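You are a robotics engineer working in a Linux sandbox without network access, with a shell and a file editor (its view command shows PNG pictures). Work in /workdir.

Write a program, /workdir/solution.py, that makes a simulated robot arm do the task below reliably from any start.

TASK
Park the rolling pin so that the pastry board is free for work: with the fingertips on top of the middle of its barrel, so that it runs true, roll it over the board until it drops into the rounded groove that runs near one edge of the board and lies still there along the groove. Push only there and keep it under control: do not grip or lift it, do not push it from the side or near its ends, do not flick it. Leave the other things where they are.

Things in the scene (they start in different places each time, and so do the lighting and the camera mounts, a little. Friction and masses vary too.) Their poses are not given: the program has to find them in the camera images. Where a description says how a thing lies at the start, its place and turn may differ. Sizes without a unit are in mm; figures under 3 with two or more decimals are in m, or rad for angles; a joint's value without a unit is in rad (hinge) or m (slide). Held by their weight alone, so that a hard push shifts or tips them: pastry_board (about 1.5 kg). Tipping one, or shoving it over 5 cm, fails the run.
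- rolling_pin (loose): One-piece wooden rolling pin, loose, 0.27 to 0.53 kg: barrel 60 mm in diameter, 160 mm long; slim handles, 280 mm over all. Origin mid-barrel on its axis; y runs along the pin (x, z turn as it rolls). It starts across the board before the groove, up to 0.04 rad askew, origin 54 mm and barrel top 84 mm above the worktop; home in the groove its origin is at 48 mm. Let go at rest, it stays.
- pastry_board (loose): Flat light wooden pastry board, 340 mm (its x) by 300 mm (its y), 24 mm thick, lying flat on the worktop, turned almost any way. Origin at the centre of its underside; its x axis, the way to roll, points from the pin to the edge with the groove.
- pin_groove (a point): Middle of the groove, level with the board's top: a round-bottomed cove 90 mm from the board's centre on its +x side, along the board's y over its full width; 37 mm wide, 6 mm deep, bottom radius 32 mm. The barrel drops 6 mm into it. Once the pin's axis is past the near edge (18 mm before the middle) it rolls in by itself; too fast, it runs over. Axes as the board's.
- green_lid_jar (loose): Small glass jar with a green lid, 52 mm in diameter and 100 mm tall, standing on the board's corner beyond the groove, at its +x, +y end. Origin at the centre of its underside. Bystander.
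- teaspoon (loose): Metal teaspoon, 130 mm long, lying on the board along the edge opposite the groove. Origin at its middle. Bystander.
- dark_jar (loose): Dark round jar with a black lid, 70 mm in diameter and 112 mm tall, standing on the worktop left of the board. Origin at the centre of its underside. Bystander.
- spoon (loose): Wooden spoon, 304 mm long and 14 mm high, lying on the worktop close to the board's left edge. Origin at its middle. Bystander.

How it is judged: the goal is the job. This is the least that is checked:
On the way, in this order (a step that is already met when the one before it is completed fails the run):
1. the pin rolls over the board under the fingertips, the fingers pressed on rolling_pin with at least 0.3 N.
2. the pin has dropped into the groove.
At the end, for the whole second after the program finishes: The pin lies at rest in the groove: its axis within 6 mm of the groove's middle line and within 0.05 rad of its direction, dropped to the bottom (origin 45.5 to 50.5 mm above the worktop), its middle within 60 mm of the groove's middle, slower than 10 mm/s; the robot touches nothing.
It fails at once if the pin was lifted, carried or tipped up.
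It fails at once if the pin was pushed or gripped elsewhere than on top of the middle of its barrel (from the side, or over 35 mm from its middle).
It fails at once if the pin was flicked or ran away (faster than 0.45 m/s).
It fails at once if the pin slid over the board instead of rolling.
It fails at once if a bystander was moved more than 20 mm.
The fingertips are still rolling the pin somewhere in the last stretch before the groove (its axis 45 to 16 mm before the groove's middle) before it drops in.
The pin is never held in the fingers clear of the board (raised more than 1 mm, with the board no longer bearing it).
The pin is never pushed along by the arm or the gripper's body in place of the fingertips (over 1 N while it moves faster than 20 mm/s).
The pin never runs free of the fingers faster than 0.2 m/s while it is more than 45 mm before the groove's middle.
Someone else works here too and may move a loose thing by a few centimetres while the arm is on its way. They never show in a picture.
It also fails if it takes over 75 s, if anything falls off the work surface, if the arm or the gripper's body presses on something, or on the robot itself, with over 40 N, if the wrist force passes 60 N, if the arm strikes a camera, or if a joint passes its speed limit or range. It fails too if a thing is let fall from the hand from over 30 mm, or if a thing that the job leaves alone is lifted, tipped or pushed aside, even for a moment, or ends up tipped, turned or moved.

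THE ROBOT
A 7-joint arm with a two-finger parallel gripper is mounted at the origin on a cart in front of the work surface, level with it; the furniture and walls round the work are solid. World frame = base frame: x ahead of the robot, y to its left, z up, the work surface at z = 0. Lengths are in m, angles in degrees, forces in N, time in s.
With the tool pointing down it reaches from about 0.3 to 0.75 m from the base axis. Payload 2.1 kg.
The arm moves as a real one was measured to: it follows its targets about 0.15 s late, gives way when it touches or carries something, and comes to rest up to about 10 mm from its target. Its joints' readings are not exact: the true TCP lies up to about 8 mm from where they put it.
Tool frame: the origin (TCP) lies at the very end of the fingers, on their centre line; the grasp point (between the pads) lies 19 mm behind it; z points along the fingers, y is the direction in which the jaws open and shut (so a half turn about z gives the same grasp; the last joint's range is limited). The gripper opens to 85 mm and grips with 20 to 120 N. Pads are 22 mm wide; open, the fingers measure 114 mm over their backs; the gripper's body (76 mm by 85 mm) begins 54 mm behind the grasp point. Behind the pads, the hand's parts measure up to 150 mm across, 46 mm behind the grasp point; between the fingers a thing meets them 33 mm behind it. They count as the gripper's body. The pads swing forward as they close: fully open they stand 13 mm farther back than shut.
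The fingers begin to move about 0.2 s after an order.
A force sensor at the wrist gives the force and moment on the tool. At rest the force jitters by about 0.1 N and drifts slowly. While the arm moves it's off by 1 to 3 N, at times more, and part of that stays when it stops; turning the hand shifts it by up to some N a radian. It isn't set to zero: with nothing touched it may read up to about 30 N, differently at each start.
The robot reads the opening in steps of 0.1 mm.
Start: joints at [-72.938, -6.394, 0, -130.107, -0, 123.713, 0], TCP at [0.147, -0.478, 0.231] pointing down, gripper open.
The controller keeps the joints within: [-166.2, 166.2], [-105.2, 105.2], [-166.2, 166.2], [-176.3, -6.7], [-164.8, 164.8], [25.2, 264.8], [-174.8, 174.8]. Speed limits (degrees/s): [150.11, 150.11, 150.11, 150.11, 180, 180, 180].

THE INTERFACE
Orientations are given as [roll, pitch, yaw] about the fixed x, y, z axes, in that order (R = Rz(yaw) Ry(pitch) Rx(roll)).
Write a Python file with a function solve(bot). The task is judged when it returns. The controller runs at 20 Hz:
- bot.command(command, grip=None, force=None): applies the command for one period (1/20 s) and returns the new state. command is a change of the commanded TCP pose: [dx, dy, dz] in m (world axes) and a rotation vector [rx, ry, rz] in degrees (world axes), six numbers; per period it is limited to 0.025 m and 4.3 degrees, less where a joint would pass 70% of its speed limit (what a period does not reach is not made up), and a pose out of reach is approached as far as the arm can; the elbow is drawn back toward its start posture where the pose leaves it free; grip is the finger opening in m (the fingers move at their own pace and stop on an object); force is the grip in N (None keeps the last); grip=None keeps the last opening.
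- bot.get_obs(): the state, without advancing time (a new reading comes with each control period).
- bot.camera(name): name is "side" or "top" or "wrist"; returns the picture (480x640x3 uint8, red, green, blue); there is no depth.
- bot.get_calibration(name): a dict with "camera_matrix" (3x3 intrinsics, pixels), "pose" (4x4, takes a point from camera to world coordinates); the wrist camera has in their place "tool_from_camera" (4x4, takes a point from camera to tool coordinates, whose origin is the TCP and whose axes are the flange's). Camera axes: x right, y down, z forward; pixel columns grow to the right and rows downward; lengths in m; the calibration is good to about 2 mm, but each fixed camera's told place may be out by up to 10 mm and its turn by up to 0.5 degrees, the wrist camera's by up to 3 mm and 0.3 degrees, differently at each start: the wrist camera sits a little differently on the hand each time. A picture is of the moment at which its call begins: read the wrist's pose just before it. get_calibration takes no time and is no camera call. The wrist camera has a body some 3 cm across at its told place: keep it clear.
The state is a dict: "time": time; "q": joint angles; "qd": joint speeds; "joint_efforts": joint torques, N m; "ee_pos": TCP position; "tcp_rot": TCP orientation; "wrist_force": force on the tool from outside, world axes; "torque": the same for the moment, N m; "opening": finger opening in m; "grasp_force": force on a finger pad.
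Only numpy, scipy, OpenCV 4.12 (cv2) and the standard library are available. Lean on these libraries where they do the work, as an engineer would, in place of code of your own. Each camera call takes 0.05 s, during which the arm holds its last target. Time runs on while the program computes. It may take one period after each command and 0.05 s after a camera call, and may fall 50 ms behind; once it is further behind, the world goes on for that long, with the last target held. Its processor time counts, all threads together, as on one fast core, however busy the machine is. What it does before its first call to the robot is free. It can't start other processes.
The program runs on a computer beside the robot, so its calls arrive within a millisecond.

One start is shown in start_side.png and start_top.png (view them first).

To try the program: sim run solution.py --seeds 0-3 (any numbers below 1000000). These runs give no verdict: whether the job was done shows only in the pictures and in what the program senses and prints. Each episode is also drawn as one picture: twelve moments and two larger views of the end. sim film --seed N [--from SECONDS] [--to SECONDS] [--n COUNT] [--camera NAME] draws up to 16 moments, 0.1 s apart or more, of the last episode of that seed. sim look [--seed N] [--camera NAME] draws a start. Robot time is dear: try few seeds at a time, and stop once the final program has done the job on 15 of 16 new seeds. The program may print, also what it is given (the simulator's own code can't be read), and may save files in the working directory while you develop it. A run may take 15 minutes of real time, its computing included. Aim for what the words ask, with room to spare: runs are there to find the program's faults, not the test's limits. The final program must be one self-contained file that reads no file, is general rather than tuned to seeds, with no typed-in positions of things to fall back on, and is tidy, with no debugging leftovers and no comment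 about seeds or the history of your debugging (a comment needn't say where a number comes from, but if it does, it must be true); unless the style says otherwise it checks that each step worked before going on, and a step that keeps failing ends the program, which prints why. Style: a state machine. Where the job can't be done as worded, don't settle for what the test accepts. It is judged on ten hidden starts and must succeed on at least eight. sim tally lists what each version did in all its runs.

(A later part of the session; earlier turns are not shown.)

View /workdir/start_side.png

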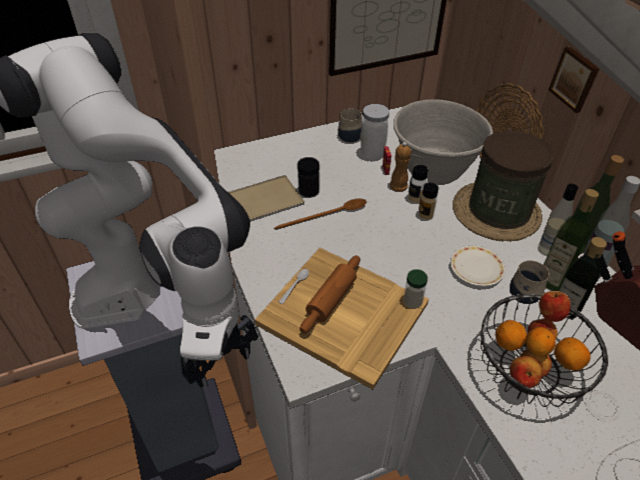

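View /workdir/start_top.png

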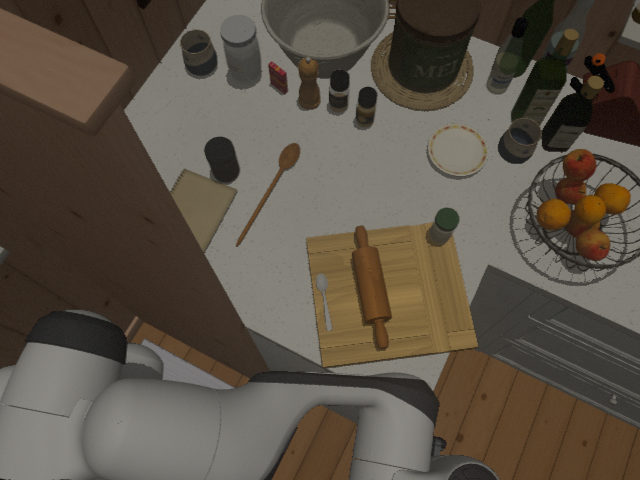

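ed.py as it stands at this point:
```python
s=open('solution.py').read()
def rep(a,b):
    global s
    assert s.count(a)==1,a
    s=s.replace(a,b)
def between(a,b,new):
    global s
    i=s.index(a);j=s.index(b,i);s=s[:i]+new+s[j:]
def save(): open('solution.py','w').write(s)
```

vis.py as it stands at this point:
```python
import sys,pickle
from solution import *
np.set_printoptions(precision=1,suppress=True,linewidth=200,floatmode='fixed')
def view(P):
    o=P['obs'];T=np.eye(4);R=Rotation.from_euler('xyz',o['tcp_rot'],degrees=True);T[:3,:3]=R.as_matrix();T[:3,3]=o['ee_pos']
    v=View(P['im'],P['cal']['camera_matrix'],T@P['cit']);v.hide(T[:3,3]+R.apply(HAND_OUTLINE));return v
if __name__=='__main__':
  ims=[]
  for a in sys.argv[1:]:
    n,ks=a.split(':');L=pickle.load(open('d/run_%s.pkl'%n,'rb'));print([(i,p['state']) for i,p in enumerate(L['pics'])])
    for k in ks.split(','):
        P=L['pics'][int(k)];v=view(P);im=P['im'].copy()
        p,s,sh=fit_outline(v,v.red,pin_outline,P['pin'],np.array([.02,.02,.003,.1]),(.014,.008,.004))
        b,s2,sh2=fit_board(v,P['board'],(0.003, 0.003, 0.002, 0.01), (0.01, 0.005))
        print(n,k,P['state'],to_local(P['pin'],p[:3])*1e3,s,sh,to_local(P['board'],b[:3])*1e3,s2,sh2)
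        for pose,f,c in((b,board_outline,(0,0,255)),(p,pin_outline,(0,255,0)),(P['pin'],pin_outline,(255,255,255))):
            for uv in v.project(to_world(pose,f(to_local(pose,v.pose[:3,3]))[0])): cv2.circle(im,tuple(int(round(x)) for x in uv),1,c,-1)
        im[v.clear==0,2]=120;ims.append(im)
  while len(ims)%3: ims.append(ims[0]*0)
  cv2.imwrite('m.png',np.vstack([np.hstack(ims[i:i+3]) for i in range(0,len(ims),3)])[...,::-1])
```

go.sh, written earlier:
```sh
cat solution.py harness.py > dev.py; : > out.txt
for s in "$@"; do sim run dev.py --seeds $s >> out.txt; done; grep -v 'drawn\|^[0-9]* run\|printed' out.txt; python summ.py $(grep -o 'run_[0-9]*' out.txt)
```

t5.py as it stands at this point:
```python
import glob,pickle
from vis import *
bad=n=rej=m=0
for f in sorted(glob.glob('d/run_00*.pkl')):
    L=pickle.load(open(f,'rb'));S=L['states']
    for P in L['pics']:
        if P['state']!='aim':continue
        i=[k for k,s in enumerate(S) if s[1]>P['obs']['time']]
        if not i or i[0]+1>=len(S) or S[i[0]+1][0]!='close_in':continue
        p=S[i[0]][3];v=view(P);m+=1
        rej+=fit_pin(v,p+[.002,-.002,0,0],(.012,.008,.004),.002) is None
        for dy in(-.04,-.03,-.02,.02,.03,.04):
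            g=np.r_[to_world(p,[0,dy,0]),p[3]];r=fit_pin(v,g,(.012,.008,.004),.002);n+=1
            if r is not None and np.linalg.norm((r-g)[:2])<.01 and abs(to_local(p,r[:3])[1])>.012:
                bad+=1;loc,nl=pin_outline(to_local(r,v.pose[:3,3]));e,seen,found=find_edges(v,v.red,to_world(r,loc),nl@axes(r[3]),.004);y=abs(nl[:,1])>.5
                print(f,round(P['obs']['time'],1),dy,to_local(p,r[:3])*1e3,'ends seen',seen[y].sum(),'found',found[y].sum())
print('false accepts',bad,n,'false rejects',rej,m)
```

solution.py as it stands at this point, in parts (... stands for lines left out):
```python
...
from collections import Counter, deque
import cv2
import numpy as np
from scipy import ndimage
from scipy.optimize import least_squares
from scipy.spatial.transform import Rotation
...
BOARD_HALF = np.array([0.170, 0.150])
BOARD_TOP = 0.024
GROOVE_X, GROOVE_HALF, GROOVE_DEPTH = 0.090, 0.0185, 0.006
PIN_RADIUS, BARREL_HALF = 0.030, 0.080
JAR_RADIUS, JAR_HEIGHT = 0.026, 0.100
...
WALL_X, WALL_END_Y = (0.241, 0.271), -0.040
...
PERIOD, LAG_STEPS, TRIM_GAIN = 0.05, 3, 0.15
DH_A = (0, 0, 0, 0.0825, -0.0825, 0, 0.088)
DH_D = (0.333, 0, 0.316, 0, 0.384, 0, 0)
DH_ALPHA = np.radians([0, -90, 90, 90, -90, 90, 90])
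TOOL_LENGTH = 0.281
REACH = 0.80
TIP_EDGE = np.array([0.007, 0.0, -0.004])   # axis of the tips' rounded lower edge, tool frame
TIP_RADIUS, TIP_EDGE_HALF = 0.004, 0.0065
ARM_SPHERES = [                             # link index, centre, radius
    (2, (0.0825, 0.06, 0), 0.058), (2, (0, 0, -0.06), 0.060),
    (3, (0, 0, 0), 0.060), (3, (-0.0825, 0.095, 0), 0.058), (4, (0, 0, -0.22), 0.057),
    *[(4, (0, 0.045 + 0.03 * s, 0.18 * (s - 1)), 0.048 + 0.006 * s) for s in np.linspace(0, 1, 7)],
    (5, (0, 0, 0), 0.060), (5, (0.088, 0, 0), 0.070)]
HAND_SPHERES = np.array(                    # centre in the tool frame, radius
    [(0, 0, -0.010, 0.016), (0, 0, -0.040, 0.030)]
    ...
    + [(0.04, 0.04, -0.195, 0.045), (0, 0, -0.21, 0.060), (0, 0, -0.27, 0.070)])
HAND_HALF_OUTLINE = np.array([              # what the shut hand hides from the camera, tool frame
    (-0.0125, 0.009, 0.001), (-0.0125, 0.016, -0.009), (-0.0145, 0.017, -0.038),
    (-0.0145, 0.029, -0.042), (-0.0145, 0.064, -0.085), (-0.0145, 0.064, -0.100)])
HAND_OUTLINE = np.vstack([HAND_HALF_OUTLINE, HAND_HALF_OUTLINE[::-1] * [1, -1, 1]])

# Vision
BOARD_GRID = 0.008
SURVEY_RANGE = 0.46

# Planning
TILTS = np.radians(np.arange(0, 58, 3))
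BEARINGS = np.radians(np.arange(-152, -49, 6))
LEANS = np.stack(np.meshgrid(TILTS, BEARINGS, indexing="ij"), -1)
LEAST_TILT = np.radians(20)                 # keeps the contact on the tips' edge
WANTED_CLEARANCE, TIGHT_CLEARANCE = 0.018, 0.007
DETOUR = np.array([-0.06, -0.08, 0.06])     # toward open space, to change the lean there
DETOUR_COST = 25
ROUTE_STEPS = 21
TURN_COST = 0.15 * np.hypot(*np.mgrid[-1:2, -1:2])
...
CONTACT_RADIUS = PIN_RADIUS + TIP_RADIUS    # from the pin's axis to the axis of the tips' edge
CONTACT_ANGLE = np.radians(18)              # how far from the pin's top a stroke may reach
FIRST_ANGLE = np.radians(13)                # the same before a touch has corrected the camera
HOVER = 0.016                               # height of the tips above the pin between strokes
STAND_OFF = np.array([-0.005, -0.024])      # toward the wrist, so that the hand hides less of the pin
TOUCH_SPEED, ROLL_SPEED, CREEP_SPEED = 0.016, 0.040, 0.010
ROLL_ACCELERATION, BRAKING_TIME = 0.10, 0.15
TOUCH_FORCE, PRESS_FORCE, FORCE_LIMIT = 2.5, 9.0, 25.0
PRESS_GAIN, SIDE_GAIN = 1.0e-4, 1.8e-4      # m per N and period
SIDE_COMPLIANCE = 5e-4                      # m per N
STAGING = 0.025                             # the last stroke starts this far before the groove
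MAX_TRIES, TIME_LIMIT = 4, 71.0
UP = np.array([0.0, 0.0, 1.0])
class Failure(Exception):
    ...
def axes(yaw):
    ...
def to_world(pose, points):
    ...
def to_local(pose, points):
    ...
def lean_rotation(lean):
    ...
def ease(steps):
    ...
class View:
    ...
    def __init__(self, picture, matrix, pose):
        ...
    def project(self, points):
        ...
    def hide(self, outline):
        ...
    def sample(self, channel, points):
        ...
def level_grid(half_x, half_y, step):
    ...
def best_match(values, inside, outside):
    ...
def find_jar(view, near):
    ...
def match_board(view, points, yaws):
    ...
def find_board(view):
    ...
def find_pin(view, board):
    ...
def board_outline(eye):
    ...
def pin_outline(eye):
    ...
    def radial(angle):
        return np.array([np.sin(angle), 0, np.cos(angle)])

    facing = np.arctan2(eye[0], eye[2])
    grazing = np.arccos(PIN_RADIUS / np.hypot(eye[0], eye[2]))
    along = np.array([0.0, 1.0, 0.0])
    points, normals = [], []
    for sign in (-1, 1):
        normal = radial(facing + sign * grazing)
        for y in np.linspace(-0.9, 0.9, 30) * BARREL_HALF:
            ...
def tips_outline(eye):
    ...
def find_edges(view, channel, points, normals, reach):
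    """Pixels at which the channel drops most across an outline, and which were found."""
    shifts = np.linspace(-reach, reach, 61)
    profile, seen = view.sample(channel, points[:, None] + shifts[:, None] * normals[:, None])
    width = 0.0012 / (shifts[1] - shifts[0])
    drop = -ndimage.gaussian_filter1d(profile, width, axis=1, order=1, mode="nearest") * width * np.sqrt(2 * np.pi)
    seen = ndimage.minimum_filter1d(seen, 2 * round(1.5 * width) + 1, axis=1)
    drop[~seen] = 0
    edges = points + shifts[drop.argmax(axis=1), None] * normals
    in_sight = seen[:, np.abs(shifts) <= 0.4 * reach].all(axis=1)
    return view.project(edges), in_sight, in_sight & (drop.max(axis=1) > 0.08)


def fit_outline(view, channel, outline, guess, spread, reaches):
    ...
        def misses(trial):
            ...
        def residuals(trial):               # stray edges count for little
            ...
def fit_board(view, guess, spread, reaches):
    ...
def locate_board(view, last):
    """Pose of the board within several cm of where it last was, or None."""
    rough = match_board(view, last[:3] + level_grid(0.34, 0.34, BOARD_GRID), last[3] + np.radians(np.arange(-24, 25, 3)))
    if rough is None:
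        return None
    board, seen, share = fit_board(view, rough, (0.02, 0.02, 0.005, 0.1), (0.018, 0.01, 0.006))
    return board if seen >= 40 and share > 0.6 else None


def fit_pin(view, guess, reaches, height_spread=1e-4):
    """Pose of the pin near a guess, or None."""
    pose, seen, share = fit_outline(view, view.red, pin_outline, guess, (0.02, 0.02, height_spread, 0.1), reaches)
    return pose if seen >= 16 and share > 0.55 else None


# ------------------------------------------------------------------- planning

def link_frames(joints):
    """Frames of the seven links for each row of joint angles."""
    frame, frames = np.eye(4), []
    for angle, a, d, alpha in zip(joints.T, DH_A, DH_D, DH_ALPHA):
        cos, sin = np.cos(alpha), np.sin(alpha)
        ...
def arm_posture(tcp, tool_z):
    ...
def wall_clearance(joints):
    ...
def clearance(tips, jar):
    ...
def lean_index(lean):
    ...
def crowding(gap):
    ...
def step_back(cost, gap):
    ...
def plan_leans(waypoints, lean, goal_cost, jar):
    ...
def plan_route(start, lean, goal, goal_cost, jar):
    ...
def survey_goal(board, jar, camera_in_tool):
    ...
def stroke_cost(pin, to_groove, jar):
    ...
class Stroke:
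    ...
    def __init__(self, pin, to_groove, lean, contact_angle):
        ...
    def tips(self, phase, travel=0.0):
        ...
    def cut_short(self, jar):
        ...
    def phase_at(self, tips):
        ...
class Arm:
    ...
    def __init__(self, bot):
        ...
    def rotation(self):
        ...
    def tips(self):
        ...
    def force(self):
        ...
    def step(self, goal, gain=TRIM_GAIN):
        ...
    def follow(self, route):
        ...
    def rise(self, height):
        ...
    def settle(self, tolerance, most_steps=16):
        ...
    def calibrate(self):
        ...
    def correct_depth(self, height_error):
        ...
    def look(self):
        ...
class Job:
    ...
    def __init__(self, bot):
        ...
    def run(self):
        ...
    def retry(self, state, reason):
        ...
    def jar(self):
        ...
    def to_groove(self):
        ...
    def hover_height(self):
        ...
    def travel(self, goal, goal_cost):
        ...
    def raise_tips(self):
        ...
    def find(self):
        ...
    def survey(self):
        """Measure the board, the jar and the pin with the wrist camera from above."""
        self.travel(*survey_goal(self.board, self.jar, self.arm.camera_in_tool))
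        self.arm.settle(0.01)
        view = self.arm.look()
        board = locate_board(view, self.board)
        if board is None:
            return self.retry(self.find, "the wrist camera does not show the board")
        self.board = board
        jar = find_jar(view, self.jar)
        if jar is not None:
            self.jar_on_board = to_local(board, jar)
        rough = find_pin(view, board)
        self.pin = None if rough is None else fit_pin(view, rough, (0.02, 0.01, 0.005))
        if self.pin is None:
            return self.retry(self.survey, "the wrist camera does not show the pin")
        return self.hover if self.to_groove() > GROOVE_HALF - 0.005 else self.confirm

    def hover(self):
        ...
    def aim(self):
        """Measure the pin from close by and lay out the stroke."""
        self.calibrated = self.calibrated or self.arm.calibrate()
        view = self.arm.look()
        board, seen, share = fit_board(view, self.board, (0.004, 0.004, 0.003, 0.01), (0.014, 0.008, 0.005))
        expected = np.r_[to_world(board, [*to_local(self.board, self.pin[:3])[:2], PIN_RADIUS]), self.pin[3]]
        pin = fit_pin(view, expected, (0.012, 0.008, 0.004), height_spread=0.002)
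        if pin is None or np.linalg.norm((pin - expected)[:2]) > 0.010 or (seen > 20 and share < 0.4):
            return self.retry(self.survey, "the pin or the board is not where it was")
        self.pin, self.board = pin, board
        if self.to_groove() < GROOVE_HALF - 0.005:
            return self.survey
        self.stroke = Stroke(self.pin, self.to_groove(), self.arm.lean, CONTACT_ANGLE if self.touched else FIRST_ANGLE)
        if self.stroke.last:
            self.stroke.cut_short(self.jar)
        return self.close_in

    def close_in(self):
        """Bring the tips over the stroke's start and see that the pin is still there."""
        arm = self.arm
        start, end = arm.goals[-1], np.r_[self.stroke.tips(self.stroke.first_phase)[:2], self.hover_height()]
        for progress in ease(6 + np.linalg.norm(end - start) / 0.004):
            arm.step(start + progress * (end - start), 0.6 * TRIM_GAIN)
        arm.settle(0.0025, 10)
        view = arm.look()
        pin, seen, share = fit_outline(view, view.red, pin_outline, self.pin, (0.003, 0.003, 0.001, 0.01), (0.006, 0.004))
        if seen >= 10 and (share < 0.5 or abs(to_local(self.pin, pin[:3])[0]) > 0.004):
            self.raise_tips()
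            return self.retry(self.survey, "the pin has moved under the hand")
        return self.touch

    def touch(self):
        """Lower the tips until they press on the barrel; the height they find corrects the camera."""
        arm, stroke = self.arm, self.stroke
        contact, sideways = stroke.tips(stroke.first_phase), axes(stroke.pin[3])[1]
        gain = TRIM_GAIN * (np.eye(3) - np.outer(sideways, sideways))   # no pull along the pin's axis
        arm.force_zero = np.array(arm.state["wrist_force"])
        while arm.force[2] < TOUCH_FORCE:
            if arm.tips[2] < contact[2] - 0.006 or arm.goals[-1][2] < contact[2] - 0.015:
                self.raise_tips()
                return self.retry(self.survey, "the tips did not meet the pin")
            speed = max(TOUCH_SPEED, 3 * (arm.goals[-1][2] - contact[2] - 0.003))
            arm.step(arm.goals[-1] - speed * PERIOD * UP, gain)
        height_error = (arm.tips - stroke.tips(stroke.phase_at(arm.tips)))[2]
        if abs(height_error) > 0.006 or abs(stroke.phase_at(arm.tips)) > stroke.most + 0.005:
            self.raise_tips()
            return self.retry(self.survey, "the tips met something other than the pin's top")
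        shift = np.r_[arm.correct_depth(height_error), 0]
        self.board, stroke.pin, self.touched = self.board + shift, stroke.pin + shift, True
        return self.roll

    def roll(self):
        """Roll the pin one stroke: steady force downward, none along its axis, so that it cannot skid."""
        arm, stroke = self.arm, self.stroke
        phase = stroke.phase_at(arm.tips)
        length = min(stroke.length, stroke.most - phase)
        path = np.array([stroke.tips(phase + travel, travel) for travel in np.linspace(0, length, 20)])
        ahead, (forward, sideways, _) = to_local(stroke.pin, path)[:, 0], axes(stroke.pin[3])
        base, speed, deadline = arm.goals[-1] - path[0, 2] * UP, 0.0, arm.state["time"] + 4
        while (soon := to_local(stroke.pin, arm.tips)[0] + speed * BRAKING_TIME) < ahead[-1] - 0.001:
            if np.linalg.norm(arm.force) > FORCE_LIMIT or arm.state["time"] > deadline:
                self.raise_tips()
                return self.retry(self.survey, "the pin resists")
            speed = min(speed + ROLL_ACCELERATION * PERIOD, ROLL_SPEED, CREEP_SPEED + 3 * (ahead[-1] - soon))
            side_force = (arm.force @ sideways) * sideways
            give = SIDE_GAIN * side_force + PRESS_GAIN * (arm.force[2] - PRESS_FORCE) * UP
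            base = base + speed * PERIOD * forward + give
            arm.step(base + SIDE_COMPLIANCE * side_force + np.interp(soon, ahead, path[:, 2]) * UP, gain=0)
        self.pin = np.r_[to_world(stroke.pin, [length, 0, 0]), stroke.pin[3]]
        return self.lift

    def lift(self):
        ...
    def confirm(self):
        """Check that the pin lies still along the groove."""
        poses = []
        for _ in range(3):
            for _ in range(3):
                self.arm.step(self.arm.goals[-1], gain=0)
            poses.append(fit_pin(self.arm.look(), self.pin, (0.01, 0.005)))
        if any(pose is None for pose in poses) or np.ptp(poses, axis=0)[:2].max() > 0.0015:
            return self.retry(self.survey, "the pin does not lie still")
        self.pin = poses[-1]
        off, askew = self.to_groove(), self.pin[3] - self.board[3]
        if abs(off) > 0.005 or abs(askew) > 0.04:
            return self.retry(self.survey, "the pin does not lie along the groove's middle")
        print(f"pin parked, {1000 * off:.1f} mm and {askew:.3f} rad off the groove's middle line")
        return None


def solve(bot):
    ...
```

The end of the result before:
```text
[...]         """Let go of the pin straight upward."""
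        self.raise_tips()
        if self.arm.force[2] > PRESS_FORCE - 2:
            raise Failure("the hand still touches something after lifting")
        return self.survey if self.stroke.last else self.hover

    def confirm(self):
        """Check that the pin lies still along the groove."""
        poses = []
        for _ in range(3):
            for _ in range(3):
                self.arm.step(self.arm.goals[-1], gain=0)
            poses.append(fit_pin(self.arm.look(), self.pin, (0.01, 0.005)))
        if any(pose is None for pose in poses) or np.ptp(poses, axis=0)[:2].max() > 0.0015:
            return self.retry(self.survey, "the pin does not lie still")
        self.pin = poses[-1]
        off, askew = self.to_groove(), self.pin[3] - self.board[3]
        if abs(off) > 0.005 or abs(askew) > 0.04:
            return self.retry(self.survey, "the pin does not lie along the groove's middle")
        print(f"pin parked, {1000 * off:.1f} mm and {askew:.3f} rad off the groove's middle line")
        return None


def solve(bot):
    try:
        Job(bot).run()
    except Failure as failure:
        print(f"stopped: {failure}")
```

```bash
cd /workdir; python - <<'E'
from ed import *
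between("def fit_pin(","# ------------------------------------------------------------------- planning",'''def locate_pin(view, guess):
    """Pose of the pin, seen from afar, at the height of a rough guess; or None."""
    pose, seen, share = fit_outline(view, view.red, pin_outline, guess, (0.02, 0.02, 1e-4, 0.1), (0.02, 0.01, 0.005))
    return pose if seen >= 16 and share > 0.55 else None


def track_pin(view, expected):
    """Pose of the pin, seen from close by, or None if it is not where expected."""
    pose, seen, share = fit_outline(view, view.red, pin_outline, expected, (0.02, 0.02, 0.002, 0.1),
                                    (0.012, 0.008, 0.004))
    return pose if seen >= 16 and share > 0.86 and np.linalg.norm((pose - expected)[:2]) < 0.010 else None


''')
rep("np.linspace(-0.9, 0.9, 30) * BARREL_HALF","np.linspace(-0.94, 0.94, 30) * BARREL_HALF")
rep("fit_pin(view, rough, (0.02, 0.01, 0.005))","locate_pin(view, rough)")
rep("fit_pin(self.arm.look(), self.pin, (0.01, 0.005))","locate_pin(self.arm.look(), self.pin)")
rep('''        pin = fit_pin(view, expected, (0.012, 0.008, 0.004), height_spread=0.002)
        if pin is None or np.linalg.norm((pin - expected)[:2]) > 0.010 or (seen''','''        pin = track_pin(view, expected)
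        if pin is None or (seen''')
rep('''        while arm.force[2] < TOUCH_FORCE:
''','''        pressing = deque([False, False], 2)                             # one reading may be noise
        while not all(pressing):
''')
rep('''            arm.step(arm.goals[-1] - speed * PERIOD * UP, gain)
''','''            arm.step(arm.goals[-1] - speed * PERIOD * UP, gain)
            pressing.append(arm.force[2] > TOUCH_FORCE)
''')
rep('''    rough = match_board(view, last[:3] + level_grid(0.34, 0.34, BOARD_GRID), last[3] + np.radians(np.arange(-24, 25, 3)))
''','''    yaws = last[3] + np.radians(np.arange(-24, 25, 3))
    rough = match_board(view, last[:3] + level_grid(0.34, 0.34, BOARD_GRID), yaws)
''')
rep("(0.003, 0.003, 0.001, 0.01), (0.006, 0.004))","(0.003, 0.003, 0.001, 0.01),\n                                       (0.006, 0.004))")
rep("none along its axis, so that it cannot skid.","yielding along its axis so as not to skid it.")
save()
t=open('t5.py').read().replace("fit_pin(v,p+[.002,-.002,0,0],(.012,.008,.004),.002)","track_pin(v,p+[.002,-.002,0,0])").replace("fit_pin(v,g,(.012,.008,.004),.002)","track_pin(v,g)");open('t5.py','w').write(t)
E
python t5.py
python - <<'E'
import glob,pickle
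from vis import *
A=[];B=[]
for f in sorted(glob.glob('d/run_00*.pkl')):
    L=pickle.load(open(f,'rb'));S=L['states']
    for P in L['pics']:
        nx=[k for k,s in enumerate(S) if s[1]>P['obs']['time']]
        if P['state']=='survey':
            v=view(P);b=locate_board(v,S[nx[0] if nx else -1][2]);B.append(fit_outline(v,v.red,pin_outline,find_pin(v,b),(.02,.02,1e-4,.1),(.02,.01,.005))[2])
        if P['state']=='aim' and nx and nx[0]+1<len(S) and S[nx[0]+1][0]=='close_in':
            v=view(P);A.append(fit_outline(v,v.red,pin_outline,S[nx[0]][3],(.02,.02,.002,.1),(.012,.008,.004))[2])
print('lowest close shares %',np.sort(A)[:6]*100,'survey',np.sort(B)[:6]*100)
E
sed -n 335,475p solution.py
```

```text
false accepts 0 516 false rejects 0 86
lowest close shares % [ 89.2  90.2  94.4 100.0 100.0 100.0] survey [56.2 60.0 60.0 62.5 65.0 81.2]
    frame, frames = np.eye(4), []
    for angle, a, d, alpha in zip(joints.T, DH_A, DH_D, DH_ALPHA):
        cos, sin = np.cos(alpha), np.sin(alpha)
        turn = np.tile(np.eye(4), (len(angle), 1, 1))
        turn[:, 0, 0] = turn[:, 1, 1] = np.cos(angle)
        turn[:, 1, 0] = np.sin(angle)
        turn[:, 0, 1] = -turn[:, 1, 0]
        frame = frame @ np.array([[1, 0, 0, a], [0, cos, -sin, -d * sin], [0, sin, cos, d * cos], [0, 0, 0, 1]]) @ turn
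        frames.append(frame)
    return frames


def arm_posture(tcp, tool_z):
    """Joint angles with joint 3 at zero, where the controller draws it, and which are usable.

    The wrist's offset from the tool axis depends on the forearm's direction, hence the loop.
    """
    upper, fore = np.hypot(DH_D[2], DH_A[3]), np.hypot(DH_D[4], DH_A[4])
    upper_skew, fore_skew = np.arctan2(DH_A[3], DH_D[2]), np.arctan2(DH_A[3], DH_D[4])
    flange = tcp - TOOL_LENGTH * tool_z
    forearm = flange * [1, 1, 0]
    for _ in range(6):
        hinge = np.cross(tool_z, forearm)
        hinge /= np.linalg.norm(hinge, axis=1, keepdims=True)
        wrist = flange - DH_A[6] * np.cross(hinge, tool_z) - DH_D[0] * UP
        span = np.linalg.norm(wrist, axis=1)
        at_shoulder = np.arccos(np.clip((upper**2 + span**2 - fore**2) / (2 * upper * span), -1, 1))
        at_elbow = np.arccos(np.clip((upper**2 + fore**2 - span**2) / (2 * upper * fore), -1, 1))
        q1 = np.arctan2(wrist[:, 1], wrist[:, 0])
        q2 = np.arccos(wrist[:, 2] / span) - at_shoulder - upper_skew
        q4 = at_elbow - np.pi - upper_skew - fore_skew
        forearm = np.c_[np.sin(q2 - q4) * np.cos(q1), np.sin(q2 - q4) * np.sin(q1), np.cos(q2 - q4)]
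    right = np.c_[np.sin(q1), -np.cos(q1), np.zeros_like(q1)]
    q5 = np.arctan2((np.cross(right, hinge) * forearm).sum(axis=1), (right * hinge).sum(axis=1))
    q6 = np.pi - np.arccos((forearm * tool_z).sum(axis=1))
    usable = (q4 < np.radians(-42)) & (q6 > np.radians(35)) & (q6 < np.radians(160))
    return np.c_[q1, q2, np.zeros_like(q1), q4, q5, q6, np.zeros_like(q1)], usable


def wall_clearance(joints):
    frames, gaps = link_frames(joints), []
    for link, centre, radius in ARM_SPHERES:
        x, y = (frames[link][:, :2] @ np.r_[centre, 1]).T
        gaps.append(np.hypot(x - np.clip(x, *WALL_X), np.maximum(WALL_END_Y - y, 0)) - radius)
    return np.min(gaps, axis=0)


def clearance(tips, jar):
    """For each lean, the least gap to the wall and the jar with the tips' edge at a point."""
    tool = lean_rotation(LEANS.reshape(-1, 2)).as_matrix()
    tcp = tips - tool @ TIP_EDGE
    joints, usable = arm_posture(tcp, tool[:, :, 2])
    hand = tcp[:, None] + HAND_SPHERES[:, :3] @ tool.transpose(0, 2, 1) - jar
    beside = np.maximum(np.linalg.norm(hand[..., :2], axis=-1) - JAR_RADIUS, 0)
    to_jar = (np.hypot(beside, np.maximum(hand[..., 2], 0)) - HAND_SPHERES[:, 3]).min(axis=1)
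    return np.where(usable, np.minimum(wall_clearance(joints), to_jar - 0.005), -0.05).reshape(LEANS.shape[:2])


def lean_index(lean):
    return np.abs(TILTS - lean[0]).argmin(), np.abs(BEARINGS - lean[1]).argmin()


def crowding(gap):
    return (np.maximum(WANTED_CLEARANCE - gap, 0) / 0.005) ** 3


def step_back(cost, gap):
    """Cost per lean one step earlier on a route, at a point with the given clearances."""
    return ndimage.grey_erosion(cost, structure=-TURN_COST, mode="nearest") + 0.15 * crowding(gap)


def plan_leans(waypoints, lean, goal_cost, jar):
    """Cheapest leans along straight lines through waypoints, by dynamic programming.

    Returns rows of [x, y, z, tilt, bearing], the least clearance on the way and the cost.
    """
    legs = [np.linspace(start, end, ROUTE_STEPS + 1)[1:] for start, end in zip(waypoints, waypoints[1:])]
    points = np.vstack([waypoints[0], *legs])
    gaps = [clearance(point, jar) for point in points[1:]]
    to_go = [goal_cost + crowding(gaps[-1])]
    for gap in gaps[-2::-1]:
        to_go.insert(0, step_back(to_go[0], gap))
    row, column = lean_index(lean)
    leans, least, total = [lean], np.inf, step_back(to_go[0], gaps[0])[row, column]
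    for cost, gap in zip(to_go, gaps):
        choices = np.pad(cost, 1, constant_values=np.inf)[row:row + 3, column:column + 3] + TURN_COST
        down, right = np.unravel_index(choices.argmin(), choices.shape)
        row, column = row + down - 1, column + right - 1
        leans.append(LEANS[row, column])
        least = min(least, gap[row, column])
    smooth = ndimage.gaussian_filter1d(np.array(leans), 1.0, axis=0, mode="nearest")
    smooth[[0, -1]] = leans[0], leans[-1]
    return np.c_[points, smooth], least, total


def plan_route(start, lean, goal, goal_cost, jar):
    """The direct route or, if that is cheaper, a detour; and its least clearance."""
    route, least, cost = plan_leans([start, goal], lean, goal_cost, jar)
    if cost > goal_cost.min() + DETOUR_COST:
        detour, room, other_cost = plan_leans([start, (start + goal) / 2 + DETOUR, goal], lean, goal_cost, jar)
        if other_cost + DETOUR_COST / 2 < cost:
            return detour, room
    return route, least


def survey_goal(board, jar, camera_in_tool):
    """Point and cost per lean from which the wrist camera has the whole board in sight."""
    sight = camera_in_tool[:3, :3] @ Rotation.from_euler("x", np.radians(10)).apply(UP)
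    aim = camera_in_tool[:3, 3] + SURVEY_RANGE * sight - TIP_EDGE
    tips = board[:3] - lean_rotation(LEANS.reshape(-1, 2)).apply(aim)
    cost = (crowding(clearance(tips, jar) - 0.01) + 5 * np.abs(LEANS[..., 0] - LEAST_TILT)
            + np.abs(LEANS[..., 1] + np.pi / 2))
    offset = LEANS - LEANS.reshape(-1, 2)[cost.argmin()]
    return tips[cost.argmin()], 1e3 * (offset**2).sum(axis=-1)


def stroke_cost(pin, to_groove, jar):
    """Cost per lean of the coming stroke, the best leans for the later ones included."""
    count = max(round(to_groove / 0.026), 1)
    half = to_groove / count / 2
    gaps = [clearance(to_world(pin, [k * half, 0, CONTACT_RADIUS]), jar) for k in range(-1, 2 * count + 2)]
    gaps[-2:] = np.maximum(gaps[-2:], TIGHT_CLEARANCE)      # the last stroke may be cut short
    tilt = LEANS[..., 0]
    cost = np.zeros_like(tilt)
    for k in reversed(range(count)):
        for _ in range(ROUTE_STEPS):
            cost = step_back(cost, gaps[2 * k + 3])
        cost = np.minimum(cost, cost.min() + 2 * DETOUR_COST)
        cost += 3 * crowding(np.min(gaps[2 * k:2 * k + 5], axis=0)) + 5 * tilt**2 + 1e5 * (tilt < LEAST_TILT)
    return cost


class Stroke:
    """Rolling geometry of one stroke.

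    `phase` is the length of barrel rolled off against the tips since its top
    was under the middle of their edge; it grows as fast as the pin travels.
    """

    def __init__(self, pin, to_groove, lean, contact_angle):
        self.pin, self.to_groove, self.lean = pin, to_groove, lean
```

```bash
cd /workdir; cat > t6.py <<'E'
import glob,pickle
from vis import *
R={'survey':[],'aim':[]}
for f in sorted(glob.glob('d/run_00*.pkl')):
    L=pickle.load(open(f,'rb'));S=L['states']
    for P in L['pics']:
        nx=[k for k,s in enumerate(S) if s[1]>P['obs']['time']]
        if P['state']=='survey':
            v=view(P);b=locate_board(v,S[nx[0] if nx else -1][2]);r=fit_outline(v,v.red,pin_outline,find_pin(v,b),(.02,.02,1e-4,.1),(.02,.01,.005));R['survey'].append((r[2],f,P,r[0],.005))
        if P['state']=='aim' and nx and nx[0]+1<len(S) and S[nx[0]+1][0]=='close_in':
            v=view(P);r=fit_outline(v,v.red,pin_outline,S[nx[0]][3],(.02,.02,.002,.1),(.012,.008,.004));R['aim'].append((r[2],f,P,r[0],.004))
rows=[]
for k in R:
    R[k].sort(key=lambda x:x[0]);print(k,[(round(float(x[0]),2),x[1][6:14]) for x in R[k][:7]]);row=[]
    for sh,f,P,p,reach in [R[k][i] for i in ((0,1,4) if k=='survey' else (0,1,2))]:
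        v=view(P);loc,nl=pin_outline(to_local(p,v.pose[:3,3]));W=to_world(p,loc);e,seen,found=find_edges(v,v.red,W,nl@axes(p[3]),reach);uv=v.project(W)
        z,h=(3,105) if k=='survey' else (1.5,210);c=np.clip(uv[seen].mean(0).astype(int)-h,0,[640-2*h,480-2*h])
        im=cv2.resize(P['im'][c[1]:c[1]+2*h,c[0]:c[0]+2*h],None,fx=z,fy=z,interpolation=cv2.INTER_CUBIC)
        for a,b,s,fo in zip(uv,e,seen,found):
            if s: cv2.circle(im,tuple(((a-c+.5)*z).astype(int).tolist()),2,(0,255,0) if fo and np.linalg.norm(a-b)<3.5 else (255,0,0) if fo else (0,0,255),-1)
        row.append(im)
    rows.append(np.hstack(row))
cv2.imwrite('m.png',np.vstack(rows)[...,::-1])
E
python t6.py
```

View /workdir/m.png

```text
survey [(0.56, '00113329'), (0.6, '00127628'), (0.6, '00127628'), (0.62, '00127628'), (0.65, '00127628'), (0.81, '00112018'), (0.88, '00130015')]
aim [(0.89, '00113329'), (0.9, '00113329'), (0.94, '00113329'), (1.0, '00099241'), (1.0, '00099241'), (1.0, '00099241'), (1.0, '00099241')]
```

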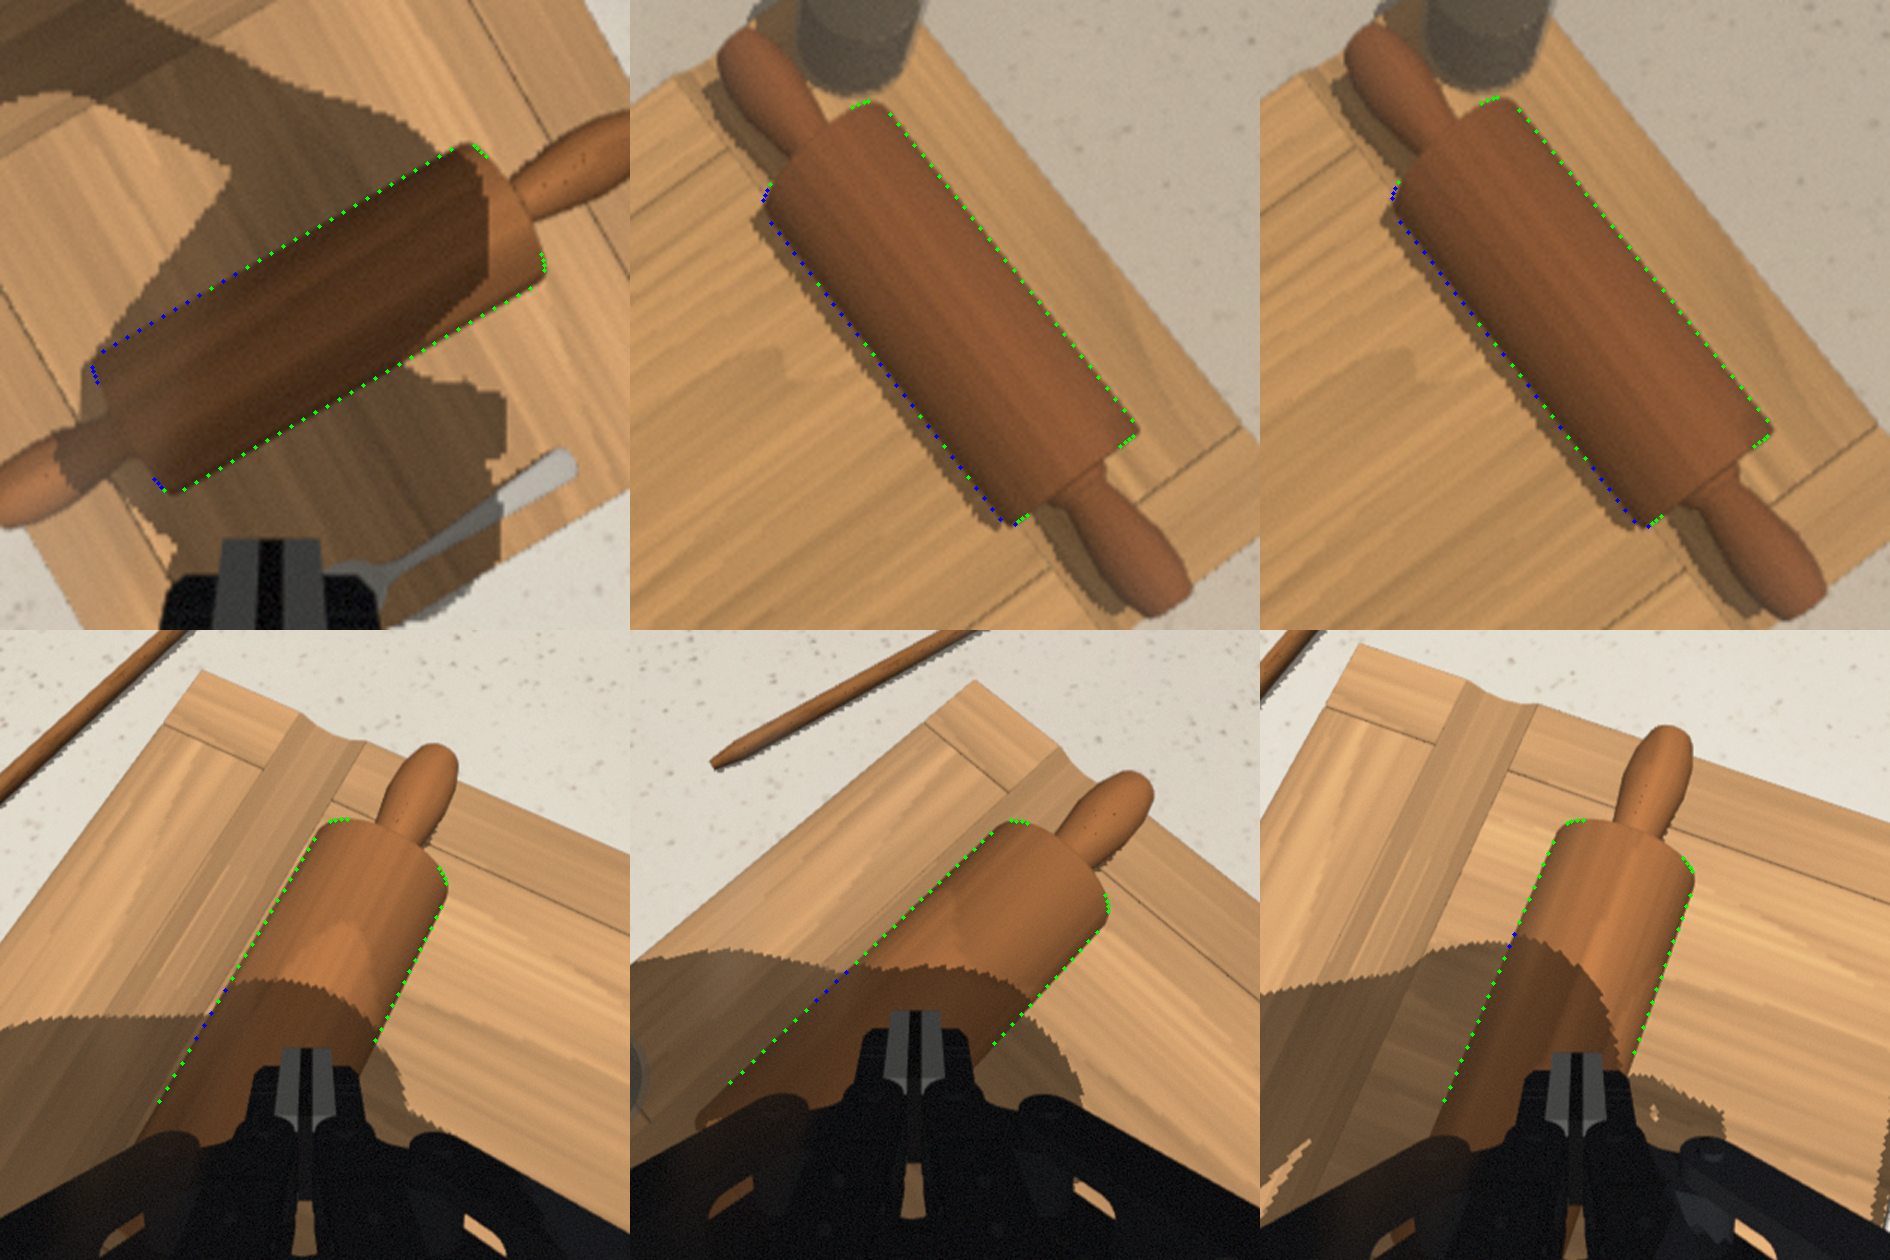

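```bash
cd /workdir; python - <<'E'
from ed import *
rep("(drop.max(axis=1) > 0.08)","(drop.max(axis=1) > LEAST_EDGE)")
rep("BOARD_GRID = 0.008\n","BOARD_GRID = 0.008\nLEAST_EDGE = 0.04                           # weakest step in a colour ratio that counts as an edge\n")
save()
E
cat > t7.py <<'E'
import glob,pickle,sys
from vis import *
import solution
solution.LEAST_EDGE=float(sys.argv[1]);A=[];B=[];C=[];E=[];BS=[]
for f in sorted(glob.glob('d/run_00*.pkl')):
    L=pickle.load(open(f,'rb'));S=L['states']
    for P in L['pics']:
        nx=[k for k,s in enumerate(S) if s[1]>P['obs']['time']]
        if P['state']=='survey':
            v=view(P);b=locate_board(v,S[nx[0] if nx else -1][2]);BS.append(fit_board(v,b,(.02,.02,.005,.1),(.006,))[2]);B.append(fit_outline(v,v.red,pin_outline,find_pin(v,b),(.02,.02,1e-4,.1),(.02,.01,.005))[2])
        if P['state']=='aim' and nx and nx[0]+1<len(S) and S[nx[0]+1][0]=='close_in':
            v=view(P);p=S[nx[0]][3];F=lambda g:fit_outline(v,v.red,pin_outline,g,(.02,.02,.002,.1),(.012,.008,.004));A.append(F(p)[2]);E.append(fit_board(v,S[nx[0]][2],(.004,.004,.003,.01),(.014,.008,.005))[2])
            for d in([0,-.04],[0,-.03],[0,-.02],[0,.02],[0,.03],[0,.04],[.025,0],[-.025,0]):
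                g=np.r_[to_world(p,[*d,0]),p[3]];r,s,sh=F(g)
                if np.linalg.norm((r-g)[:2])<.01 and np.linalg.norm((r-p)[:2])>.012:C.append(sh)
print(sys.argv[1],'true close',np.sort(A)[:4]*100,'survey',np.sort(B)[:4]*100,'wrong',np.sort(C)[-6:]*100,'board close',np.sort(E)[:3]*100,'survey',np.sort(BS)[:3]*100)
E
for t in 0.03 0.04 0.055; do OMP_NUM_THREADS=1 python t7.py $t & done; wait
```

```text
0.055 true close [100.0 100.0 100.0 100.0] survey [ 75.0  93.8  98.3 100.0] wrong [73.6 73.9 73.9 74.5 75.0 75.0] board close [50.0 59.1 64.0] survey [84.6 85.4 88.4]
0.04 true close [100.0 100.0 100.0 100.0] survey [ 87.5 100.0 100.0 100.0] wrong [73.6 73.9 73.9 74.5 75.0 75.0] board close [50.0 63.6 64.0] survey [85.4 86.5 90.4]
0.03 true close [100.0 100.0 100.0 100.0] survey [100.0 100.0 100.0 100.0] wrong [73.9 73.9 74.5 75.0 75.0 75.0] board close [50.0 63.6 64.0] survey [87.5 90.4 90.4]
```

```bash
cd /workdir; sed -i 's/(seen > 20 and share < 0.4)/(seen > 20 and share < 0.3)/' solution.py; awk 'length>120{print FILENAME": "FNR}' solution.py; sh go.sh 50 51
```

```text
seed 50: ran (41.48 s, 1.23 s of it while the program computed)
  peaks (forces smoothed over 0.04 s; joint_speed as a share of its limit): {'wrist_N': 10.71, 'joint_speed': 0.28}
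    pin parked, -2.2 mm and 0.002 rad off the groove's middle line
    log run_00127844
seed 51: ran (24.72 s, 1.52 s of it while the program computed)
  peaks (forces smoothed over 0.04 s; joint_speed as a share of its limit): {'wrist_N': 1.13, 'joint_speed': 0.21}
    the pin or the board is not where it was: trying again
    the pin or the board is not where it was: trying again
    the pin or the board is not where it was: trying again
    stopped: the pin or the board is not where it was (4 tries)
    log run_00111936
run_00127844 T 40.1 board [ 528.7 -188.5   31.0] vs find [12.7  3.5] wall 23@24.8 jar 68 bowl 103 cal [-0.7  1.8 -1.3] jarmoved 3 q7 75
   survey 4.0 pin [-145.2    6.5   30.0] skew 0.006
   10.0 to 145.9 lean [  21 -128] plan 20.2 got [17.0  1.7] ang -14..18 y 7 Fz [5.5 8.5] Fy 1.7 Fx 1.5 v 44 apex [34.3  0.4] d.u -0.9 hover 9
   17.5 to 121.6 lean [ 57 -92] plan 30.8 got [31.1 -1.8] ang -18..16 y 7 Fz [5.9 9.7] Fy 1.3 Fx 2.1 v 40 apex [34.4  1.8] d.u -0.6 hover 14
   23.7 to  88.7 lean [ 57 -56] plan 28.7 got [28.5 -0.9] ang -15..11 y 6 Fz [ 5.3 10.3] Fy 1.8 Fx 1.5 v 52 apex [34.6  3.4] d.u 0.0 hover 12
   29.4 to  60.4 lean [ 57 -62] plan 29.1 got [29.3 -0.5] ang -14..11 y 5 Fz [ 5.7 10.6] Fy 1.0 Fx 1.6 v 56 apex [34.6  3.8] d.u -0.1 hover 15
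   34.9 to  30.8 lean [ 57 -68] plan 26.8 got [35.9 -2.1] ang -13..2 y 6 Fz [ 4.9 10.5] Fy 1.3 Fx 2.5 v 55 apex [0.0 0.0] d.u -0.2 hover 17
   survey 39.5 pin [ 2.1  6.0 24.0] skew 0.001
run_00111936 T 23.2 board [ 566.5 -209.7  167.7] vs find [ 2.5 -9.7] wall 25@5.6 jar 75 bowl 94 cal [ 2.0 -0.5  0.0] jarmoved 2 q7 69
   survey 4.3 pin [-91.6 -12.1  30.0] skew 0.017
   survey 10.0 pin [-91.6 -13.0  30.0] skew 0.018
   survey 15.3 pin [-91.6 -13.1  30.0] skew 0.019
   survey 20.6 pin [-91.7 -13.0  30.0] skew 0.020
```

```bash
cd /workdir; python - <<'E'
from vis import *
L=pickle.load(open('d/run_00111936.pkl','rb'));ims=[]
for P in [p for p in L['pics'] if p['state']=='aim'][1:4]:
    v=view(P);b,s,sh=fit_board(v,P['board'],(.004,.004,.003,.01),(.014,.008,.005))
    ex=np.r_[to_world(b,[*to_local(P['board'],P['pin'][:3])[:2],.03]),P['pin'][3]]
    p,s2,sh2=fit_outline(v,v.red,pin_outline,ex,(.02,.02,.002,.1),(.012,.008,.004));print(to_local(P['board'],b[:3])*1e3,s,sh,to_local(ex,p[:3])*1e3,s2,sh2)
    im=P['im'].copy()
    for pose,f,ch,r in((b,board_outline,np.minimum(v.yellow,.55),.005),(p,pin_outline,v.red,.004)):
        loc,nl=f(to_local(pose,v.pose[:3,3]));W=to_world(pose,loc);e,seen,found=find_edges(v,ch,W,nl@axes(pose[3]),r)
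        for a,c,s,fo in zip(v.project(W),e,seen,found):
            if s: cv2.circle(im,tuple((a+.5).astype(int).tolist()),2,(0,255,0) if fo and np.linalg.norm(a-c)<3.5 else (255,0,0) if fo else (0,0,255),-1)
    ims.append(im)
cv2.imwrite('m.png',np.hstack(ims)[...,::-1])
E
```

View /workdir/m.png

```text
[ 4.1 -0.6  0.4] 61 0.8846153846153846 [ -2.0 -11.1  -1.5] 37 0.625
[ 3.6 -1.9  1.8] 50 0.8846153846153846 [ -2.1 -10.6  -1.7] 36 0.625
[ 3.5 -2.1  1.6] 60 0.8846153846153846 [ -2.1 -10.1  -1.2] 36 0.625
```

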